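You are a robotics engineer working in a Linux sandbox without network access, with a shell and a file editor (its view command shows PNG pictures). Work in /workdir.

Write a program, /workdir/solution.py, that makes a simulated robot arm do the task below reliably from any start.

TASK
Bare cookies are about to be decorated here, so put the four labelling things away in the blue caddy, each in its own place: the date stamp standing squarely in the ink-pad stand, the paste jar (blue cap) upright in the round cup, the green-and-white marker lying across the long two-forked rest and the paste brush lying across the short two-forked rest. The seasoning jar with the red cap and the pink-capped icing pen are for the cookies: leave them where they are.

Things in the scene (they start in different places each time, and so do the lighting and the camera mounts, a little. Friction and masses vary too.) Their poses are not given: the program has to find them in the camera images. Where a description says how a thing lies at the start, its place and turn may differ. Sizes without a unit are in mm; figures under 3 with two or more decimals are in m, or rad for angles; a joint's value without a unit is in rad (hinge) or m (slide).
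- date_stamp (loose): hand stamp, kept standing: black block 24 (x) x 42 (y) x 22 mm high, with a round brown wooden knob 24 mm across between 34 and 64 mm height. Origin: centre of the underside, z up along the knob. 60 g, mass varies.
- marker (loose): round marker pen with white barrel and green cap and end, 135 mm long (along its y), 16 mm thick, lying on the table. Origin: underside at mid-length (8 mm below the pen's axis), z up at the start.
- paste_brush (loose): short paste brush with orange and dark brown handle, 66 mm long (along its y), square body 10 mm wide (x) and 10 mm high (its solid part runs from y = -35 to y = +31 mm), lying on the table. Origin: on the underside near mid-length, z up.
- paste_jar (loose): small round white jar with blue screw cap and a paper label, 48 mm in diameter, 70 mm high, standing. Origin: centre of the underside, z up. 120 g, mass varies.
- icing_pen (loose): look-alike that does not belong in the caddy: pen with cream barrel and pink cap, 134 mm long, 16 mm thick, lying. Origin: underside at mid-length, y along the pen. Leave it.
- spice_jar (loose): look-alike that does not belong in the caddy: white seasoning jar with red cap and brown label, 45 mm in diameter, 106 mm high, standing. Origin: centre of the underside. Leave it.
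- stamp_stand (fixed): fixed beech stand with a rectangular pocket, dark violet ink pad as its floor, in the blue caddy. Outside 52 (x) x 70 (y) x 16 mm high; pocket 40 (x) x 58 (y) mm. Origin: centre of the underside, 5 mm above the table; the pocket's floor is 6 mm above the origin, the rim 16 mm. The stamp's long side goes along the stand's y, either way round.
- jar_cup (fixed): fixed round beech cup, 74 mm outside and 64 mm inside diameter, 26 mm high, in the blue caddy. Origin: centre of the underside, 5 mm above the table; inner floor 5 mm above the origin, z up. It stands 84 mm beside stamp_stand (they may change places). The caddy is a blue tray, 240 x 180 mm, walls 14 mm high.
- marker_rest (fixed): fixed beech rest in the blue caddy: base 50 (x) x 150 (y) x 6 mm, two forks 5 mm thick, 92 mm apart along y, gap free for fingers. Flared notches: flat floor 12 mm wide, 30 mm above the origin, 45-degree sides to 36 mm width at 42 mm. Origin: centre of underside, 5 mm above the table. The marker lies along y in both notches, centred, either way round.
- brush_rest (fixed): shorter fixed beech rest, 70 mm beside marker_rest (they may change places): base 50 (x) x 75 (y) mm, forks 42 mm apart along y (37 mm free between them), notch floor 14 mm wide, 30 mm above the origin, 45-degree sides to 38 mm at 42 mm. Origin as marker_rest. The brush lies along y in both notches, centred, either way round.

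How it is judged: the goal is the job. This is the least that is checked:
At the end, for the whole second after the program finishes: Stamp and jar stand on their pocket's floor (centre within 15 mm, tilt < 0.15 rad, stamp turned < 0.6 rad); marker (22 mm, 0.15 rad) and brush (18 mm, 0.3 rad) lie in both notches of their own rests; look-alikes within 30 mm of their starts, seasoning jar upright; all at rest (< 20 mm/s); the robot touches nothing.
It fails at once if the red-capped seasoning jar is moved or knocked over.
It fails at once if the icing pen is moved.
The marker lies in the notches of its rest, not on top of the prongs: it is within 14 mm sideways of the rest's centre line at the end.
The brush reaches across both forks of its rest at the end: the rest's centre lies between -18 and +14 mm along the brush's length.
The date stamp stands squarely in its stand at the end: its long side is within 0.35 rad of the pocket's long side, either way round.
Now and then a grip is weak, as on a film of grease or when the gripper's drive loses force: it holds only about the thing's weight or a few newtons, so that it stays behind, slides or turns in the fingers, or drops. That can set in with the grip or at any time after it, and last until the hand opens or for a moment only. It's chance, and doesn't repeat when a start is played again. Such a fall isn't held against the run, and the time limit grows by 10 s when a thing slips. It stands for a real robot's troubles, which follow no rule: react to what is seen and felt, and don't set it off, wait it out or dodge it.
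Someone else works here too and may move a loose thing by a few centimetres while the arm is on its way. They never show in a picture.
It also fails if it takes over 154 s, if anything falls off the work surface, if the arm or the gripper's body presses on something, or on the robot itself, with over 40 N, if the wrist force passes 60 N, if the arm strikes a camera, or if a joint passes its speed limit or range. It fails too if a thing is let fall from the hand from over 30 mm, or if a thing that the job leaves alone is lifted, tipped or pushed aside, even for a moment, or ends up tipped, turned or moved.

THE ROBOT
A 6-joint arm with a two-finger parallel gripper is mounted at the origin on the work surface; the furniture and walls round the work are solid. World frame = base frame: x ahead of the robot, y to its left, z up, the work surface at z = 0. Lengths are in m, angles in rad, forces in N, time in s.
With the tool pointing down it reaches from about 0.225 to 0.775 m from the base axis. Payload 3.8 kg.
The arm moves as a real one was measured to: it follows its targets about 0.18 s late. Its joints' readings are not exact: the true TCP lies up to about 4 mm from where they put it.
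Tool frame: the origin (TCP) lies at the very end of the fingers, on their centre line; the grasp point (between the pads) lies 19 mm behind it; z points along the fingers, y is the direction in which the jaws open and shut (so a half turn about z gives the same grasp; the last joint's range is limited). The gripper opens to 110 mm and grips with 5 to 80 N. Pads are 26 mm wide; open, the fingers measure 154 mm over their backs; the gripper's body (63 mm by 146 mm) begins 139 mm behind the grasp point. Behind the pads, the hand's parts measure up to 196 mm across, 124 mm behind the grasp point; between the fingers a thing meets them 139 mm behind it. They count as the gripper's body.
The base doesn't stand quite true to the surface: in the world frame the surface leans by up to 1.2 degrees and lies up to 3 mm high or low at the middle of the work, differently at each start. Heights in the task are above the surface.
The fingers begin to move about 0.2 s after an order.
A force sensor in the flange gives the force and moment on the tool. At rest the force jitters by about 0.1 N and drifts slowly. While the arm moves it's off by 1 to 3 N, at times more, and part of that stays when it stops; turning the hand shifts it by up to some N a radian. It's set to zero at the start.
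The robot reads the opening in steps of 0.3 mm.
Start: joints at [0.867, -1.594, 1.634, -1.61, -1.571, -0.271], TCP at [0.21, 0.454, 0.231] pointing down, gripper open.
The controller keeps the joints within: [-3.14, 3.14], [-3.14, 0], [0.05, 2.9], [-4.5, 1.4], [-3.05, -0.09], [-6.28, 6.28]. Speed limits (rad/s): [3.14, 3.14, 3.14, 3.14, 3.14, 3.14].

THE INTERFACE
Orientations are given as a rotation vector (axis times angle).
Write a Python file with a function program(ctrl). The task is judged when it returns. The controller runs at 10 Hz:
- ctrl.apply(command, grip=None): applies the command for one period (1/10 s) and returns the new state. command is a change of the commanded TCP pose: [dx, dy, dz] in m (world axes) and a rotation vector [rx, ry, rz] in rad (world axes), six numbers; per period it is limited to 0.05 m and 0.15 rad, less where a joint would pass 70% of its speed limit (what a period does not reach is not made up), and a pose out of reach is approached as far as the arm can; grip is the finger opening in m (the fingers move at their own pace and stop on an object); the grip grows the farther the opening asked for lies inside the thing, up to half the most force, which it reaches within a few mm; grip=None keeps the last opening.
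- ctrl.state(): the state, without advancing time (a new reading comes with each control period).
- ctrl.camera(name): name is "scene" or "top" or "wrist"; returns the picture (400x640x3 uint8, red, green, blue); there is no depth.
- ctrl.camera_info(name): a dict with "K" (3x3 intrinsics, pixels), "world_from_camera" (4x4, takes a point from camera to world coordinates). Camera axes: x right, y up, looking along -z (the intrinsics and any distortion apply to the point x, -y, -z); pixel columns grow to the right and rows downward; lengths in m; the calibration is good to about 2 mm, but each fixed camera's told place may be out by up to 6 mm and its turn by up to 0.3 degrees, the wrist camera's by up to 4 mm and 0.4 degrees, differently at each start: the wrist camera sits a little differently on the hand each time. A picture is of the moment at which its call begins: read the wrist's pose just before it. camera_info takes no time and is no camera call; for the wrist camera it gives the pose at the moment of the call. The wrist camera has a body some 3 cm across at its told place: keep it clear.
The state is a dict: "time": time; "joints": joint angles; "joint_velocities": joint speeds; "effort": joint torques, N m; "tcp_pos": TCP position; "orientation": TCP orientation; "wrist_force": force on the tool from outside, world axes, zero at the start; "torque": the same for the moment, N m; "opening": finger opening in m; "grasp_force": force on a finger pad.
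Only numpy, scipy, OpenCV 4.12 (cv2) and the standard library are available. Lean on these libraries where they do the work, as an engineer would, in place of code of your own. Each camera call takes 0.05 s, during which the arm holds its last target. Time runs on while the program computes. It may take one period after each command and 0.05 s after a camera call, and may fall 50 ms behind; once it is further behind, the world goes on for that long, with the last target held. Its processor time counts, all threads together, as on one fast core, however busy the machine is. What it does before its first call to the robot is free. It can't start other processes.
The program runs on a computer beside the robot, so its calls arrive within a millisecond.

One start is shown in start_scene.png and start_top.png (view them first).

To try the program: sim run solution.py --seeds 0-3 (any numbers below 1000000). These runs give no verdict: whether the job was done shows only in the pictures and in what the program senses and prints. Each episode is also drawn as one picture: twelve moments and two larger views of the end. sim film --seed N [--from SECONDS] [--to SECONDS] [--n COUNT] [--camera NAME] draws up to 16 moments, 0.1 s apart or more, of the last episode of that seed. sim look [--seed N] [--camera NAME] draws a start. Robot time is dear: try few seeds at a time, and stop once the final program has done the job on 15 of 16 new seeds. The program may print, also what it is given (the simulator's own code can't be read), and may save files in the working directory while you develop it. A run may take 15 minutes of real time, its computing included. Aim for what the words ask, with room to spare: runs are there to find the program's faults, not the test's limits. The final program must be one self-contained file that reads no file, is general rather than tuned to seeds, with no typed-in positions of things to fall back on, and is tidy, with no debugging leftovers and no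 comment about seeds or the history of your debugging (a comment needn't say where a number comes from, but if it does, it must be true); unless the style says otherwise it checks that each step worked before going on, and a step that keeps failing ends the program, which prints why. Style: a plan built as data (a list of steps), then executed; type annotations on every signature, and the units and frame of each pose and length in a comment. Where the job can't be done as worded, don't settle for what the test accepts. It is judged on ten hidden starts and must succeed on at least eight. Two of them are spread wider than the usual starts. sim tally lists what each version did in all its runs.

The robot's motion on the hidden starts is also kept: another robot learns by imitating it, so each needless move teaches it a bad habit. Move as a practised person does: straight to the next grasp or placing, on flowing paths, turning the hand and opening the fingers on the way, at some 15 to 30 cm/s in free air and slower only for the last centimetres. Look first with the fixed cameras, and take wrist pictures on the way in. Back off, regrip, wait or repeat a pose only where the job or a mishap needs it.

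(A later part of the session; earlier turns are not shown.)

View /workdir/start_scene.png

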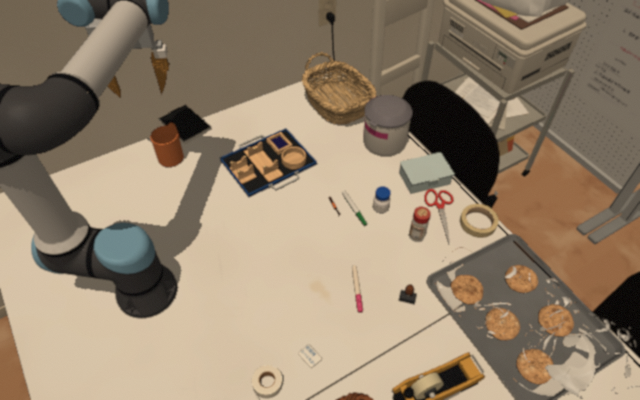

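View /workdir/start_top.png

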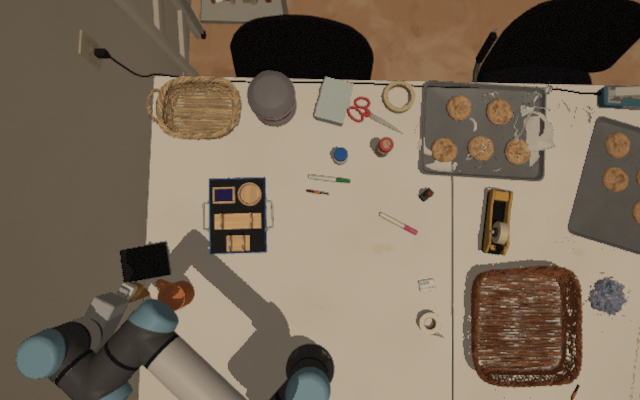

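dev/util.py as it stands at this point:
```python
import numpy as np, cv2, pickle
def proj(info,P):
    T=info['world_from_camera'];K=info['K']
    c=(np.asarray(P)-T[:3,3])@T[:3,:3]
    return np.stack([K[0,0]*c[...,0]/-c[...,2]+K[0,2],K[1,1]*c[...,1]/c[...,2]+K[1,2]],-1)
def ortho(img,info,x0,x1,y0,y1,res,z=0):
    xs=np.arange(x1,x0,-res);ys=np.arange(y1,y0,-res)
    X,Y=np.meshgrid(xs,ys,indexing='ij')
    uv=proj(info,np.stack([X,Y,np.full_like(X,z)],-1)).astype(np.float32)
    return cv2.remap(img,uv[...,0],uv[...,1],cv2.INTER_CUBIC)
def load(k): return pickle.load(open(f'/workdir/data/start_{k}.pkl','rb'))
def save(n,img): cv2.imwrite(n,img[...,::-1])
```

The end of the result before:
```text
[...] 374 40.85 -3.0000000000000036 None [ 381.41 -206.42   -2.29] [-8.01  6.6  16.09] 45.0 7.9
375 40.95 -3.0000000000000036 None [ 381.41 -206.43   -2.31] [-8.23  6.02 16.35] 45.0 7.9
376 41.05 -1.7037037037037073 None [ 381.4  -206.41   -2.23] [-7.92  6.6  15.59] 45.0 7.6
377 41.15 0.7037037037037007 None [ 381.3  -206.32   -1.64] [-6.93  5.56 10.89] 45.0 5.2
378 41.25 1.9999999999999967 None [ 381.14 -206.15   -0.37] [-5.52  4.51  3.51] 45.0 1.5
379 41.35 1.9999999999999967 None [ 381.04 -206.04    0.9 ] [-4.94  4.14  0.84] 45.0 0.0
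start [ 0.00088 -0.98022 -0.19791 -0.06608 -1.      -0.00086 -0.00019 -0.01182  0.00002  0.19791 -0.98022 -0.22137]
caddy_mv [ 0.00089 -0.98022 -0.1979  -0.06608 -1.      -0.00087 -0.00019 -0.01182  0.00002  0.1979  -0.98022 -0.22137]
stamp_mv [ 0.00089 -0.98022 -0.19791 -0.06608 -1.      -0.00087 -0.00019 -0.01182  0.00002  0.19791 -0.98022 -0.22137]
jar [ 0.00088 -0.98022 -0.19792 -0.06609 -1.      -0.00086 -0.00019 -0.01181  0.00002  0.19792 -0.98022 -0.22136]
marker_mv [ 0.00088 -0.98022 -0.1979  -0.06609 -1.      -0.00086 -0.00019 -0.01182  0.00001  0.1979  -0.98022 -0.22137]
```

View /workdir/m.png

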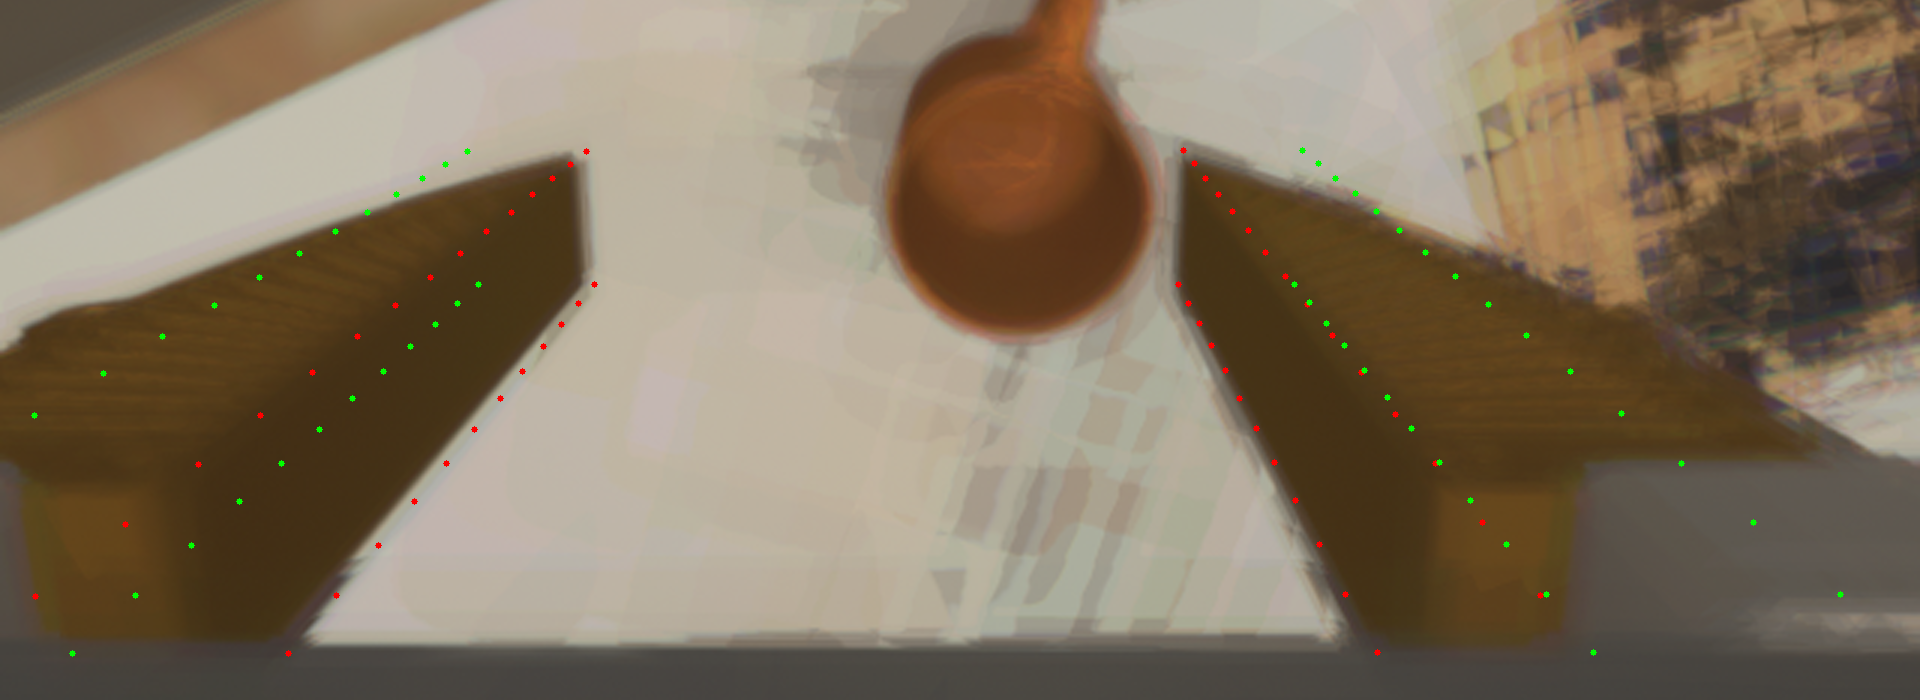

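```bash
cd /workdir/dev; python3 -c "
from util import *
log,pics=pickle.load(open('../data/probe1.pkl','rb'))
def o(k,cx,cy,yaw,z,hx,hy,res,step=.01):
    t,s,info,im=pics[k]
    a=np.arange(-hx,hx,res);b=np.arange(hy,-hy,-res);A,B=np.meshgrid(a,b)
    c,s_=np.cos(yaw),np.sin(yaw)
    uv=proj(info,np.stack([cx+c*A-s_*B,cy+s_*A+c*B,A*0+z],-1)).astype(np.float32)
    r=cv2.remap(im,uv[...,0],uv[...,1],cv2.INTER_CUBIC)
    for x in np.arange(-20,21)*step:
      for y in np.arange(-20,21)*step:
        cv2.circle(r,(int((x+hx)/res),int((hy-y)/res)),3 if x==0 or y==0 else 1,(255,0,0),-1)
    return r
save('../m.png',np.hstack([o(6,.4305,.287,.21,z,.14,.11,.0003) for z in (.011,.014)]))
save('../m2.png',np.vstack([o(66,.385,-.213,-1.32,.005,.08,.02,.0001),o(51,.447,-.352,-.067,.007,.08,.02,.0001),np.hstack([o(21,.528,.137,.05,.022,.04,.04,.0001),o(35,.695,-.110,0,.07,.04,.04,.0001)])[:,:1600]]))
"
```

View /workdir/m.png

View /workdir/m2.png

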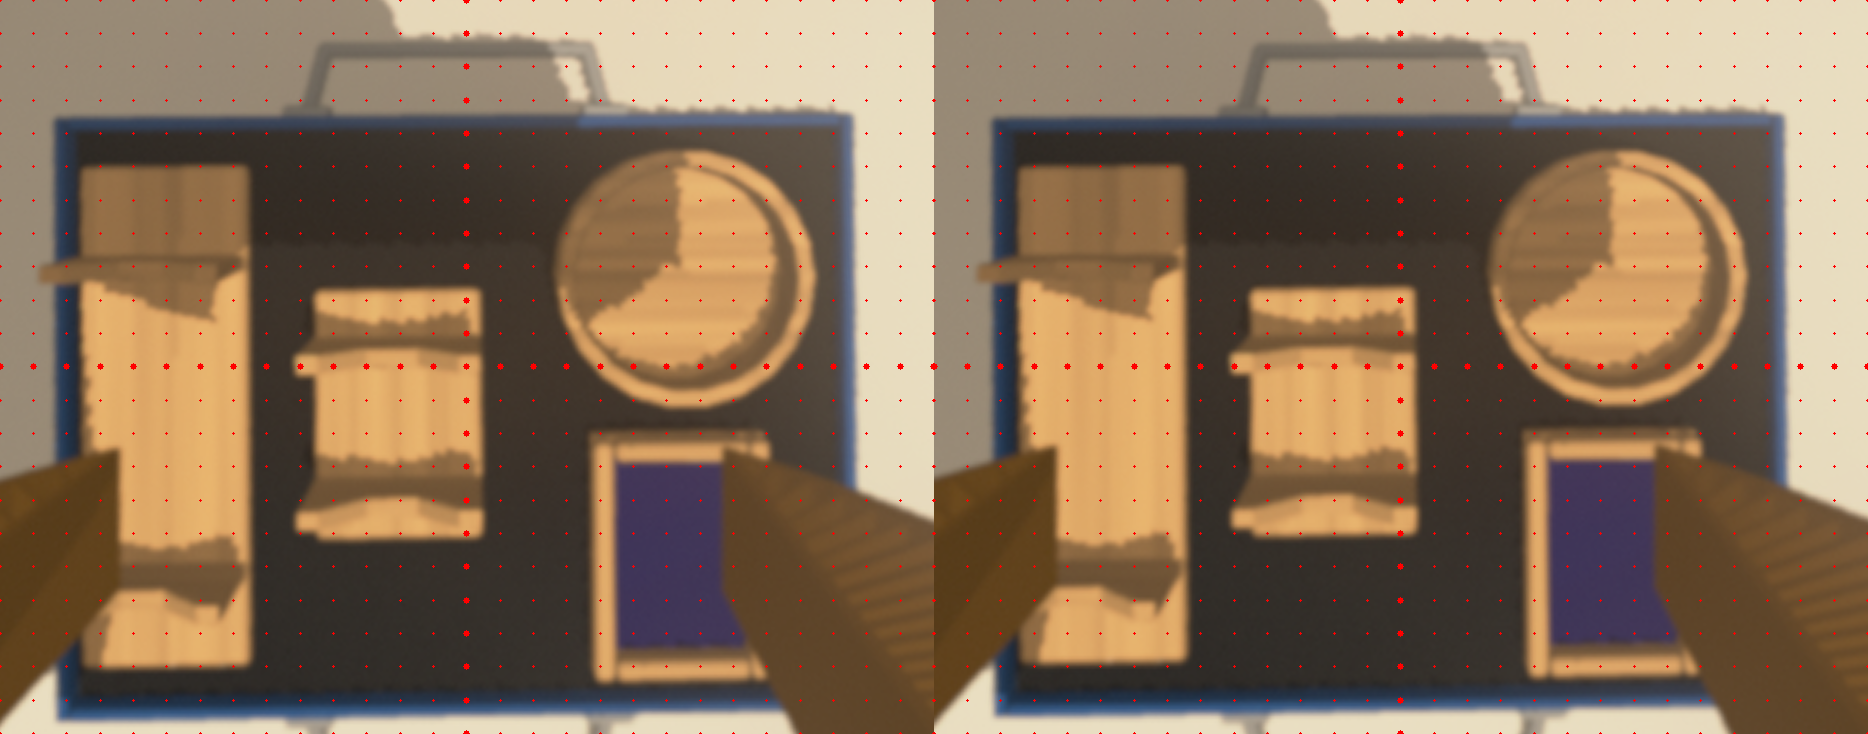

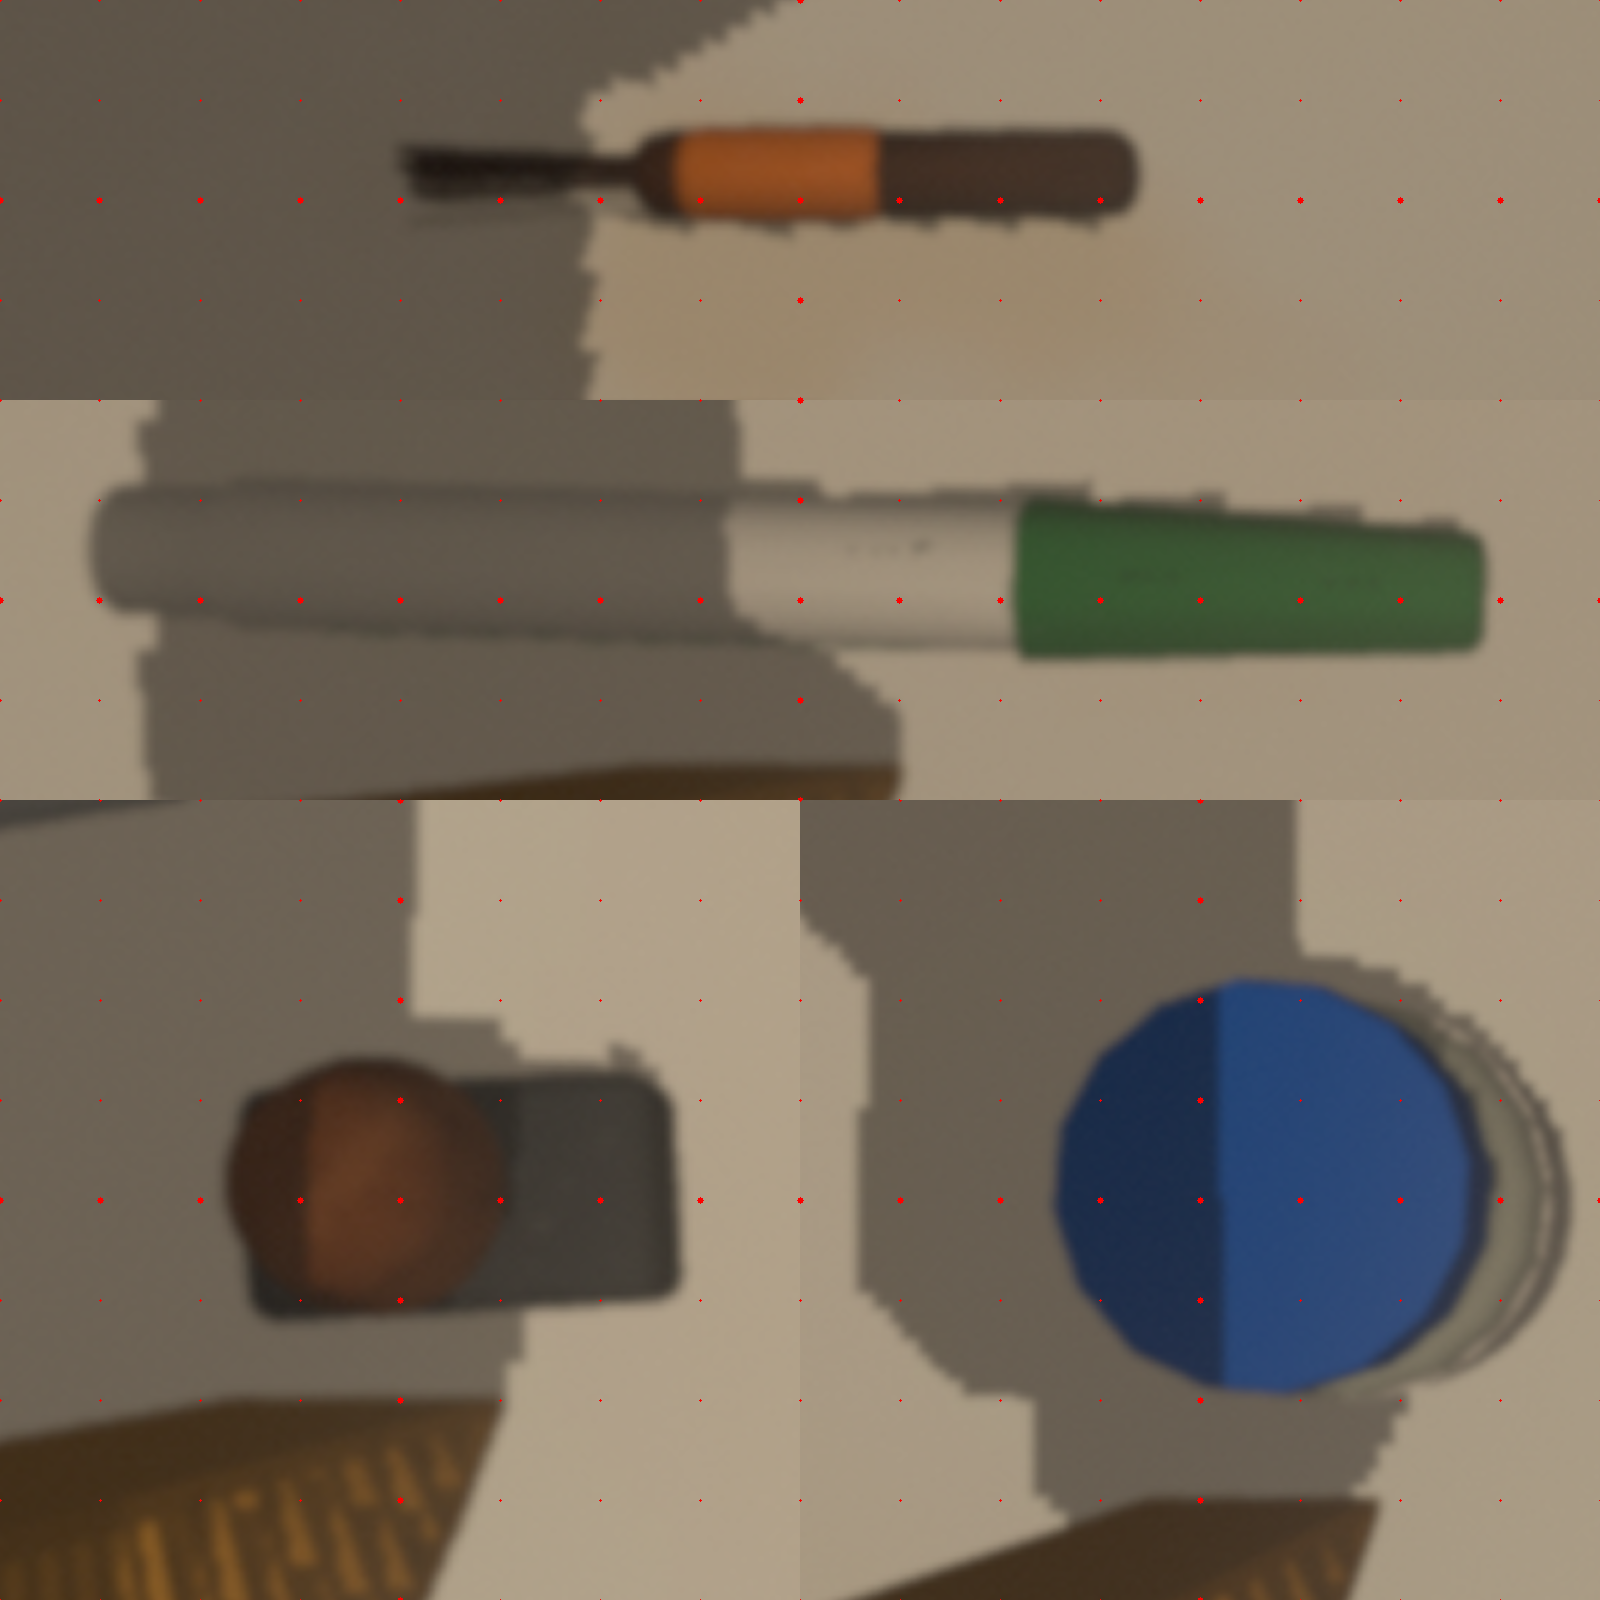

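```bash
cd /workdir/dev; cat > p1.py <<'E'
from __future__ import annotations

from dataclasses import dataclass, field, replace
from typing import Any, Callable, Iterator

import cv2
import numpy as np
from scipy.optimize import least_squares
from scipy.spatial.transform import Rotation

Array = np.ndarray
Colour = Callable[[Array], Array]  # white-balanced RGB (..., 3) -> one number per pixel

MM = 1e-3  # m


# ------------------------------------------------------------------------------------ geometry

def wrap(angle: Any, period: float = 2 * np.pi) -> Any:
    """The equivalent angle nearest to zero (rad)."""
    return (angle + period / 2) % period - period / 2


def transform(pose: Array, points: Array) -> Array:
    """Points (N, 3; m) given in the frame of each pose (..., 4), in its parent frame (..., N, 3)."""
    x, y, z, yaw = np.moveaxis(np.asarray(pose)[..., None], -2, 0)
    c, s = np.cos(yaw), np.sin(yaw)
    a, b, h = points.T
    return np.stack([x + c * a - s * b, y + s * a + c * b, z + h], axis=-1)


def compose(parent: Array, child: Array) -> Array:
    """A pose given in the frame `parent`, in the frame that `parent` is given in."""
    return np.append(transform(parent, child[None, :3])[0], parent[3] + child[3])


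def invert(pose: Array) -> Array:
    """The pose of the parent frame in the frame `pose`."""
    return compose(np.array([0, 0, 0, -pose[3]]), np.append(-pose[:3], 0))


# -------------------------------------------------------------------------------------- colour
# Pictures are divided by the colour of the work surface, which so becomes (1, 1, 1).

def ramp(value: Array, zero: float, one: float) -> Array:
    return np.clip((value - zero) / (one - zero), 0, 1)


def excess(rgb: Array, high: int, low: int) -> Array:
    """How far one channel exceeds another, nearly regardless of shade."""
    return (rgb[..., high] - rgb[..., low]) / (rgb[..., high] + rgb[..., low] + 0.15)


def lightness(rgb: Array) -> Array:
    return (rgb[..., 0] + rgb[..., 1] + rgb[..., 2]) / 3


# Colour classes, 0 to 1: these find things.
def blue(rgb: Array) -> Array:
    return ramp(excess(rgb, 2, 0), 0.15, 0.3) * ramp(excess(rgb, 1, 0), 0.03, 0.1)


def violet(rgb: Array) -> Array:
    return ramp(excess(rgb, 2, 1), 0.08, 0.18) * ramp(excess(rgb, 1, 0), 0.08, 0.03)


def green(rgb: Array) -> Array:
    return ramp(excess(rgb, 1, 0), 0.04, 0.12) * ramp(excess(rgb, 1, 2), 0.01, 0.06)


def red(rgb: Array) -> Array:
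    return ramp(excess(rgb, 0, 1), 0.12, 0.22) * ramp(excess(rgb, 2, 1), 0.1, 0.04)


def pink(rgb: Array) -> Array:
    return ramp(excess(rgb, 0, 1), 0.1, 0.2) * ramp(excess(rgb, 2, 1), 0.03, 0.09)


def orange(rgb: Array) -> Array:
    return ramp(excess(rgb, 0, 2), 0.1, 0.25) * ramp(excess(rgb, 0, 1), 0.06, 0.15)


def brown(rgb: Array) -> Array:
    return ramp(excess(rgb, 0, 1), 0.03, 0.1) * dark(rgb)


def beech(rgb: Array) -> Array:
    return ramp(excess(rgb, 0, 2), 0.05, 0.13) * ramp(rgb[..., 0], 0.35, 0.5)


def dark(rgb: Array) -> Array:
    return ramp(lightness(rgb), 0.7, 0.48)


def bare(rgb: Array) -> Array:
    """The work surface, lit or in shadow."""
    return ramp(lightness(rgb), 0.35, 0.55) * ramp(np.abs(excess(rgb, 0, 2)), 0.25, 0.15)


def other_than(colour: Colour) -> Colour:
    return lambda rgb: 1 - colour(rgb)


# Contrasts, linear in the colour so that blur does not shift an edge: these measure things.
def warmth(rgb: Array) -> Array:
    return rgb[..., 0] - rgb[..., 2]


def coolness(rgb: Array) -> Array:
    return rgb[..., 2] - rgb[..., 0]


def greenness(rgb: Array) -> Array:
    return rgb[..., 1] - (rgb[..., 0] + rgb[..., 2]) / 2


def dimness(rgb: Array) -> Array:
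    return -rgb[..., 2]


def blackness(rgb: Array) -> Array:
    """Logarithmic, so that the edge of a black thing outweighs the edge of its shadow."""
    return -0.3 * np.log(np.clip(rgb[..., 2], 0.05, 0.8))


# -------------------------------------------------------------------------------------- models

@dataclass(frozen=True)
class Patch:
    """Points that should show one colour."""
    colour: Colour
    points: Array        # (N, 3), m, model frame
    floor: float = 0.0   # share of the score that is left when they do not


@dataclass(frozen=True)
class Edge:
    """Upright strips of a silhouette, across which `contrast` falls from inside to outside."""
    contrast: Colour
    top: Array           # (N, 3), m, model frame
    depth: float         # m from the strips' tops down to their feet
    outward: Array       # (N, 3), unit vectors, model frame


@dataclass(frozen=True)
class Model:
    """How something looks. The first patch is its most telling one, where a search starts."""
    patches: tuple[Patch, ...]
    edges: tuple[Edge, ...] = ()
    period: float = 2 * np.pi  # rad of yaw after which it looks the same; 0 if it is round


def grid(xs: Any, ys: Any, z: float) -> Array:
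    """Points (m) at every combination of xs and ys at height z (all mm)."""
    return np.array([(x, y, z) for x in xs for y in ys], float) * MM


def ring(x: float, y: float, z: float, radius: float, count: int = 12) -> Array:
    """Points (m) on a level circle (all mm)."""
    turn = np.linspace(0, 2 * np.pi, count, endpoint=False)
    return np.c_[x + radius * np.cos(turn), y + radius * np.sin(turn), np.full(count, z)] * MM


def line_edge(contrast: Colour, start: tuple[float, float], end: tuple[float, float],
              z: float, depth: float = 0, count: int = 8) -> Edge:
    """A straight edge (all mm) with the inside on its left."""
    along = np.subtract(end, start) / np.hypot(*np.subtract(end, start))
    top = np.c_[np.linspace(start, end, count), np.full(count, z)] * MM
    return Edge(contrast, top, depth * MM, np.tile([along[1], -along[0], 0], (count, 1)))


def box_edges(contrast: Colour, x: float, y: float, size_x: float, size_y: float,
              z: float, depth: float) -> tuple[Edge, ...]:
    """The four sides of a box centred on x, y with its top at z (all mm), corners left out."""
    corners = np.array([(-1, -1), (1, -1), (1, 1), (-1, 1)]) * (size_x / 2, size_y / 2) + (x, y)
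    return tuple(line_edge(contrast, 0.87 * a + 0.13 * b, 0.13 * a + 0.87 * b, z, depth)
                 for a, b in zip(corners, np.roll(corners, -1, axis=0)))


def round_edge(contrast: Colour, x: float, y: float, z: float, radius: float, depth: float) -> Edge:
    """The side of an upright cylinder with its top at z (all mm)."""
    return Edge(contrast, ring(x, y, z, radius, 32), depth * MM, ring(0, 0, 0, 1 / MM, 32))


# Model frames have their origin under the middle of the solid, x along its length and z up.
JAR = Model(
    (Patch(blue, np.r_[ring(0, 0, 70, 6, 3), ring(0, 0, 70, 16)]),
     Patch(other_than(blue), ring(0, 0, 65, 32))),
    (round_edge(coolness, 0, 0, 70, 20.5, 8),), period=0)

STAMP = Model(
    (Patch(brown, np.r_[ring(0, 0, 56, 0, 1), ring(0, 0, 54, 5, 5)]),
     Patch(dark, grid((-16, -10, 10, 16), (-7, 0, 7), 20)),
     Patch(other_than(brown), np.r_[grid((-24, 24), (-9, 9), 22), grid((0,), (-24, 24), 40)]),
     Patch(bare, np.r_[grid((-15, 0, 15), (-21, 21), 11), grid((-31, 31), (-8, 8), 11)], 0.5)),
    (*box_edges(blackness, 0, 0, 42, 24, 21, 20), round_edge(warmth, 0, 0, 54, 11.5, 8)),
    period=np.pi)

MARKER = Model(
    (Patch(green, grid(np.linspace(26, 62, 7), (-3, 3), 9)),
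     Patch(other_than(green), np.r_[grid((30, 45, 60), (-14, 14), 8), grid((12, 76), (-3, 3), 8)])),
    (line_edge(greenness, (25, -7.7), (63, -6), 8, count=12),
     line_edge(greenness, (63, 6), (25, 7.7), 8, count=12),
     line_edge(greenness, (67.5, -3), (67.5, 3), 12, 8),
     line_edge(greenness, (22, 3), (22, -3), 15.5)))

BRUSH = Model(
    (Patch(orange, grid(np.linspace(-9, 3, 4), (-1, 1), 6)),
     Patch(dark, grid(np.linspace(12, 28, 5), (-1, 1), 6)),
     Patch(other_than(orange), np.r_[grid((16, 26, -22), (0,), 6), grid((-8, 2), (-11, 11), 5)]),
     Patch(other_than(bare), grid((-22, -28, -34), (0,), 5), 0.7),
     Patch(bare, np.r_[grid((-25, -3, 20), (-12, 12), 3), grid((42,), (-3, 3), 3)], 0.5)),
    (line_edge(blackness, (-11, -4.4), (29, -4.4), 5, count=12),
     line_edge(blackness, (29, 4.4), (-11, 4.4), 5, count=12),
     line_edge(dimness, (33, -1.5), (33, 1.5), 7, 4, count=6),
     line_edge(warmth, (7.4, -2), (7.4, 2), 9, count=6),
     line_edge(warmth, (-12.5, 2), (-12.5, -2), 9, count=6),
     line_edge(dimness, (-39.5, 1), (-39.5, -1), 6, 2, count=3)))

SPICE_JAR = Model(
    (Patch(red, ring(0, 0, 104, 17)), Patch(other_than(red), ring(0, 0, 95, 40))), period=0)

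ICING_PEN = Model(
    (Patch(pink, grid(np.linspace(28, 62, 7), (-3, 3), 9)),
     Patch(other_than(pink), np.r_[grid((30, 45, 60), (-14, 14), 8), grid((10, 78), (-3, 3), 8)])))


@dataclass(frozen=True)
class Layout:
    """Where the fixtures stand in the caddy (mm, caddy frame: x along its length, to the cup)."""
    stand: tuple[float, float]
    cup: tuple[float, float]
    marker_rest: tuple[float, float]
    brush_rest: tuple[float, float]

    def model(self) -> Model:
        (sx, sy), (cx, cy), (mx, _), (bx, _) = self.stand, self.cup, self.marker_rest, self.brush_rest
        across = np.array([-16, 0, 16])
        return Model(
            (Patch(violet, grid(sx + across * 0.7, sy + across * 1.2, 11)),
             Patch(beech, ring(cx, cy, 20, 26)),
             Patch(beech, grid(mx + across, (-66, -20, 20, 66), 11)),
             Patch(beech, grid(bx + across, (-30, 0, 30), 11)),
             Patch(other_than(beech), grid(bx + across, (-70, -55, 55, 70), 5)),
             Patch(dark, grid((20, 105), (-70, -20, 20, 70), 5))),
            (*box_edges(warmth, sx, sy, 52, 70, 21, 16), round_edge(warmth, cx, cy, 31, 37, 26),
             *box_edges(warmth, mx, 0, 50, 150, 11, 6), *box_edges(warmth, bx, 0, 50, 75, 11, 6)))


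LAYOUTS = tuple(Layout((68, side), (68, -side), (long_x, 0), (short_x, 0))
                for side in (-42, 42) for long_x, short_x in ((-87, -17), (-17, -87)))


# -------------------------------------------------------------------------------------- vision

@dataclass(frozen=True)
class Shot:
    """One picture and the camera that took it."""
    rgb: Array      # white-balanced; NaN where the hand hides the view
    K: Array        # intrinsics, pixels
    camera: Array   # 4x4 pose of the camera (m) in the frame that is measured in

    def pixels(self, points: Array) -> Array:
        """Where points (..., 3; m) show in the picture (..., 2; pixels)."""
        local = (points - self.camera[:3, 3]) @ self.camera[:3, :3]
        return local[..., :2] / local[..., 2:] * (-self.K[0, 0], self.K[1, 1]) + self.K[:2, 2]

    def colours(self, pixels: Array) -> Array:
        """The colours (..., 3) at pixels (..., 2); NaN where nothing is seen."""
        where = pixels.reshape(-1, pixels.shape[-2], 2).astype(np.float32)
        seen = cv2.remap(self.rgb, where, None, cv2.INTER_LINEAR, borderValue=(np.nan,) * 3)
        return seen.reshape(*pixels.shape[:-1], 3)

    def plan_view(self, centre: Array, reach: float, cell: float) -> tuple[Array, Array]:
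        """A level square grid of points about `centre` (all m) and the colours seen at them."""
        steps = np.arange(-reach, reach + cell / 2, cell)
        points = centre[:3] + np.stack(np.meshgrid(steps, steps, 0, indexing="ij"), -1)[:, :, 0]
        return points, self.colours(self.pixels(points))


def white_balance(picture: Array) -> Array:
    """The picture divided by the colour of the work surface, its commonest bright colour."""
    few = picture[::8, ::8].reshape(-1, 3)
    ranked = few[np.argsort(few.min(axis=1))]
    white = np.median(ranked[int(0.75 * len(ranked)):int(0.95 * len(ranked))], axis=0)
    return picture * (1 / np.maximum(white, 1)).astype(np.float32)


def score(shot: Shot, model: Model, poses: Array) -> Array:
    """How well the picture agrees with the model at each pose (..., 4): 0 to 1."""
    total = np.ones(poses.shape[:-1])
    for patch in model.patches:
        match = patch.colour(shot.colours(shot.pixels(transform(poses, patch.points))))
        seen = np.isfinite(match).sum(axis=-1)
        unseen = 0.0 if patch is model.patches[0] else 0.8
        mean = np.where(seen > len(patch.points) / 4, np.nansum(match, axis=-1) / np.maximum(seen, 1), unseen)
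        total *= patch.floor + (1 - patch.floor) * mean
    return total


def search(shots: list[Shot], model: Model, centre: Array, reach: float) -> tuple[Array, float]:
    """The best pose, and its score, within `reach` (m) of `centre` (m) and at that height."""
    cell = 3 * MM
    anchor = model.patches[0].points.mean(axis=0)
    points, rgb = shots[0].plan_view(centre[:3] + (0, 0, anchor[2]), reach + np.hypot(*anchor[:2]), cell)
    match = np.nan_to_num(model.patches[0].colour(rgb))
    size = np.linalg.norm(model.patches[0].points.std(axis=0)) / cell
    spots = cv2.GaussianBlur(match, (0, 0), size) - cv2.blur(match, (int(7 * size),) * 2)
    peaks = (spots == cv2.dilate(spots, np.ones((5, 5)))) & (spots > 0.04)
    seeds = points[peaks][np.argsort(-spots[peaks])[:40]]
    if not len(seeds):
        return np.append(centre[:3], 0), 0.0

    def about_anchor(anchors: Array) -> Array:
        return np.c_[transform(anchors, -anchor[None])[:, 0], anchors[:, 3]]

    yaws = np.arange(0, max(model.period, 0.1), np.pi / 18)
    tries = np.c_[np.repeat(seeds, len(yaws), axis=0), np.tile(yaws, len(seeds))]
    nudges = np.array([(x, y, 0, yaw) for x in (0, -1, 1) for y in (0, -1, 1) for yaw in (0, -1, 1)])
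    for step in (1.0, 0.6, 0.3):
        best = tries[np.argsort(-score(shots[0], model, about_anchor(tries)), kind="stable")[:12]]
        tries = (best[:, None] + nudges * step * (cell, cell, 0, 0.1 * bool(model.period))).reshape(-1, 4)
    poses = about_anchor(tries)
    scores = score(shots[0], model, poses)
    return poses[scores.argmax()], float(scores.max())
E
cat > t1.py <<'E'
from p1 import *
import p1,util,time,sys
from util import load,save
def shot(d,c): return Shot(white_balance(d[c]),d[c+'_info']['K'],d[c+'_info']['world_from_camera'])
I=[]
C=np.array([.5,0,0])
for k in range(20):
    d=load(k); s=shot(d,'top'); t=time.process_time()
    o=util.ortho(d['top'],d['top_info'],0.15,0.85,-0.65,0.55,0.0025)
    out=[]
    res=[search([s],m,C,.55) for m in (JAR,STAMP,MARKER,BRUSH,SPICE_JAR,ICING_PEN)]
    cs=[search([s],l.model(),C,.55) for l in LAYOUTS]
    res.append(max(cs,key=lambda r:r[1]))
    for (p,sc),n in zip(res,'JSMBRPC'):
        u=np.array([(.55-p[1])/.0025,(.85-p[0])/.0025]);v=u-20*np.array([np.sin(p[3]),np.cos(p[3])])
        cv2.line(o,tuple(u.astype(int)),tuple(v.astype(int)),(255,0,0),1);cv2.putText(o,n,tuple(u.astype(int)+5),0,.4,(255,0,255))
    print(k,' '.join('%.2f'%r[1] for r in res),'| caddies',' '.join('%.2f'%r[1] for r in cs),'t %.2f'%(time.process_time()-t))
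    I.append(o)
save('../m.png',np.vstack([np.hstack(I[i:i+4]) for i in range(0,20,4)]))
E
python3 t1.py
```

View /workdir/m.png

```text
0 1.00 1.00 1.00 0.84 1.00 1.00 1.00 | caddies 1.00 0.33 0.00 0.00 t 0.67
1 1.00 1.00 1.00 0.81 0.91 1.00 1.00 | caddies 0.19 1.00 0.03 0.04 t 0.38
2 1.00 1.00 1.00 0.82 1.00 1.00 1.00 | caddies 1.00 0.33 0.00 0.00 t 0.29
3 1.00 1.00 1.00 0.92 1.00 1.00 1.00 | caddies 0.05 0.06 0.19 1.00 t 0.26
4 1.00 1.00 1.00 0.58 1.00 0.99 1.00 | caddies 0.03 0.01 1.00 0.32 t 0.32
5 1.00 1.00 1.00 0.63 1.00 0.98 1.00 | caddies 0.19 1.00 0.09 0.03 t 0.31
6 0.88 0.98 1.00 0.70 1.00 0.69 0.79 | caddies 0.01 0.03 0.12 0.79 t 0.28
7 1.00 1.00 1.00 0.74 1.00 1.00 1.00 | caddies 1.00 0.33 0.01 0.01 t 0.30
8 1.00 1.00 1.00 0.69 1.00 1.00 1.00 | caddies 0.20 1.00 0.02 0.03 t 0.31
9 1.00 1.00 1.00 0.64 1.00 1.00 1.00 | caddies 1.00 0.33 0.01 0.00 t 0.33
10 1.00 1.00 1.00 0.75 1.00 1.00 0.81 | caddies 0.81 0.21 0.01 0.00 t 0.31
11 1.00 1.00 1.00 0.84 1.00 1.00 1.00 | caddies 0.00 0.00 1.00 0.30 t 0.27
12 1.00 1.00 1.00 0.64 1.00 1.00 1.00 | caddies 0.23 1.00 0.02 0.03 t 0.27
13 1.00 1.00 1.00 0.76 0.99 1.00 0.88 | caddies 0.01 0.03 0.14 0.88 t 0.30
14 1.00 1.00 1.00 0.90 1.00 1.00 1.00 | caddies 1.00 0.36 0.00 0.00 t 0.32
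15 0.89 0.80 1.00 0.68 0.99 0.61 0.53 | caddies 0.53 0.14 0.00 0.00 t 0.27
16 1.00 1.00 1.00 0.69 1.00 1.00 0.83 | caddies 0.83 0.25 0.01 0.00 t 0.26
17 1.00 1.00 1.00 0.67 1.00 1.00 1.00 | caddies 0.21 1.00 0.10 0.10 t 0.25
18 1.00 1.00 1.00 0.73 1.00 1.00 0.90 | caddies 0.90 0.31 0.00 0.00 t 0.27
19 1.00 1.00 1.00 0.73 1.00 0.99 0.81 | caddies 0.01 0.00 0.81 0.23 t 0.25
```

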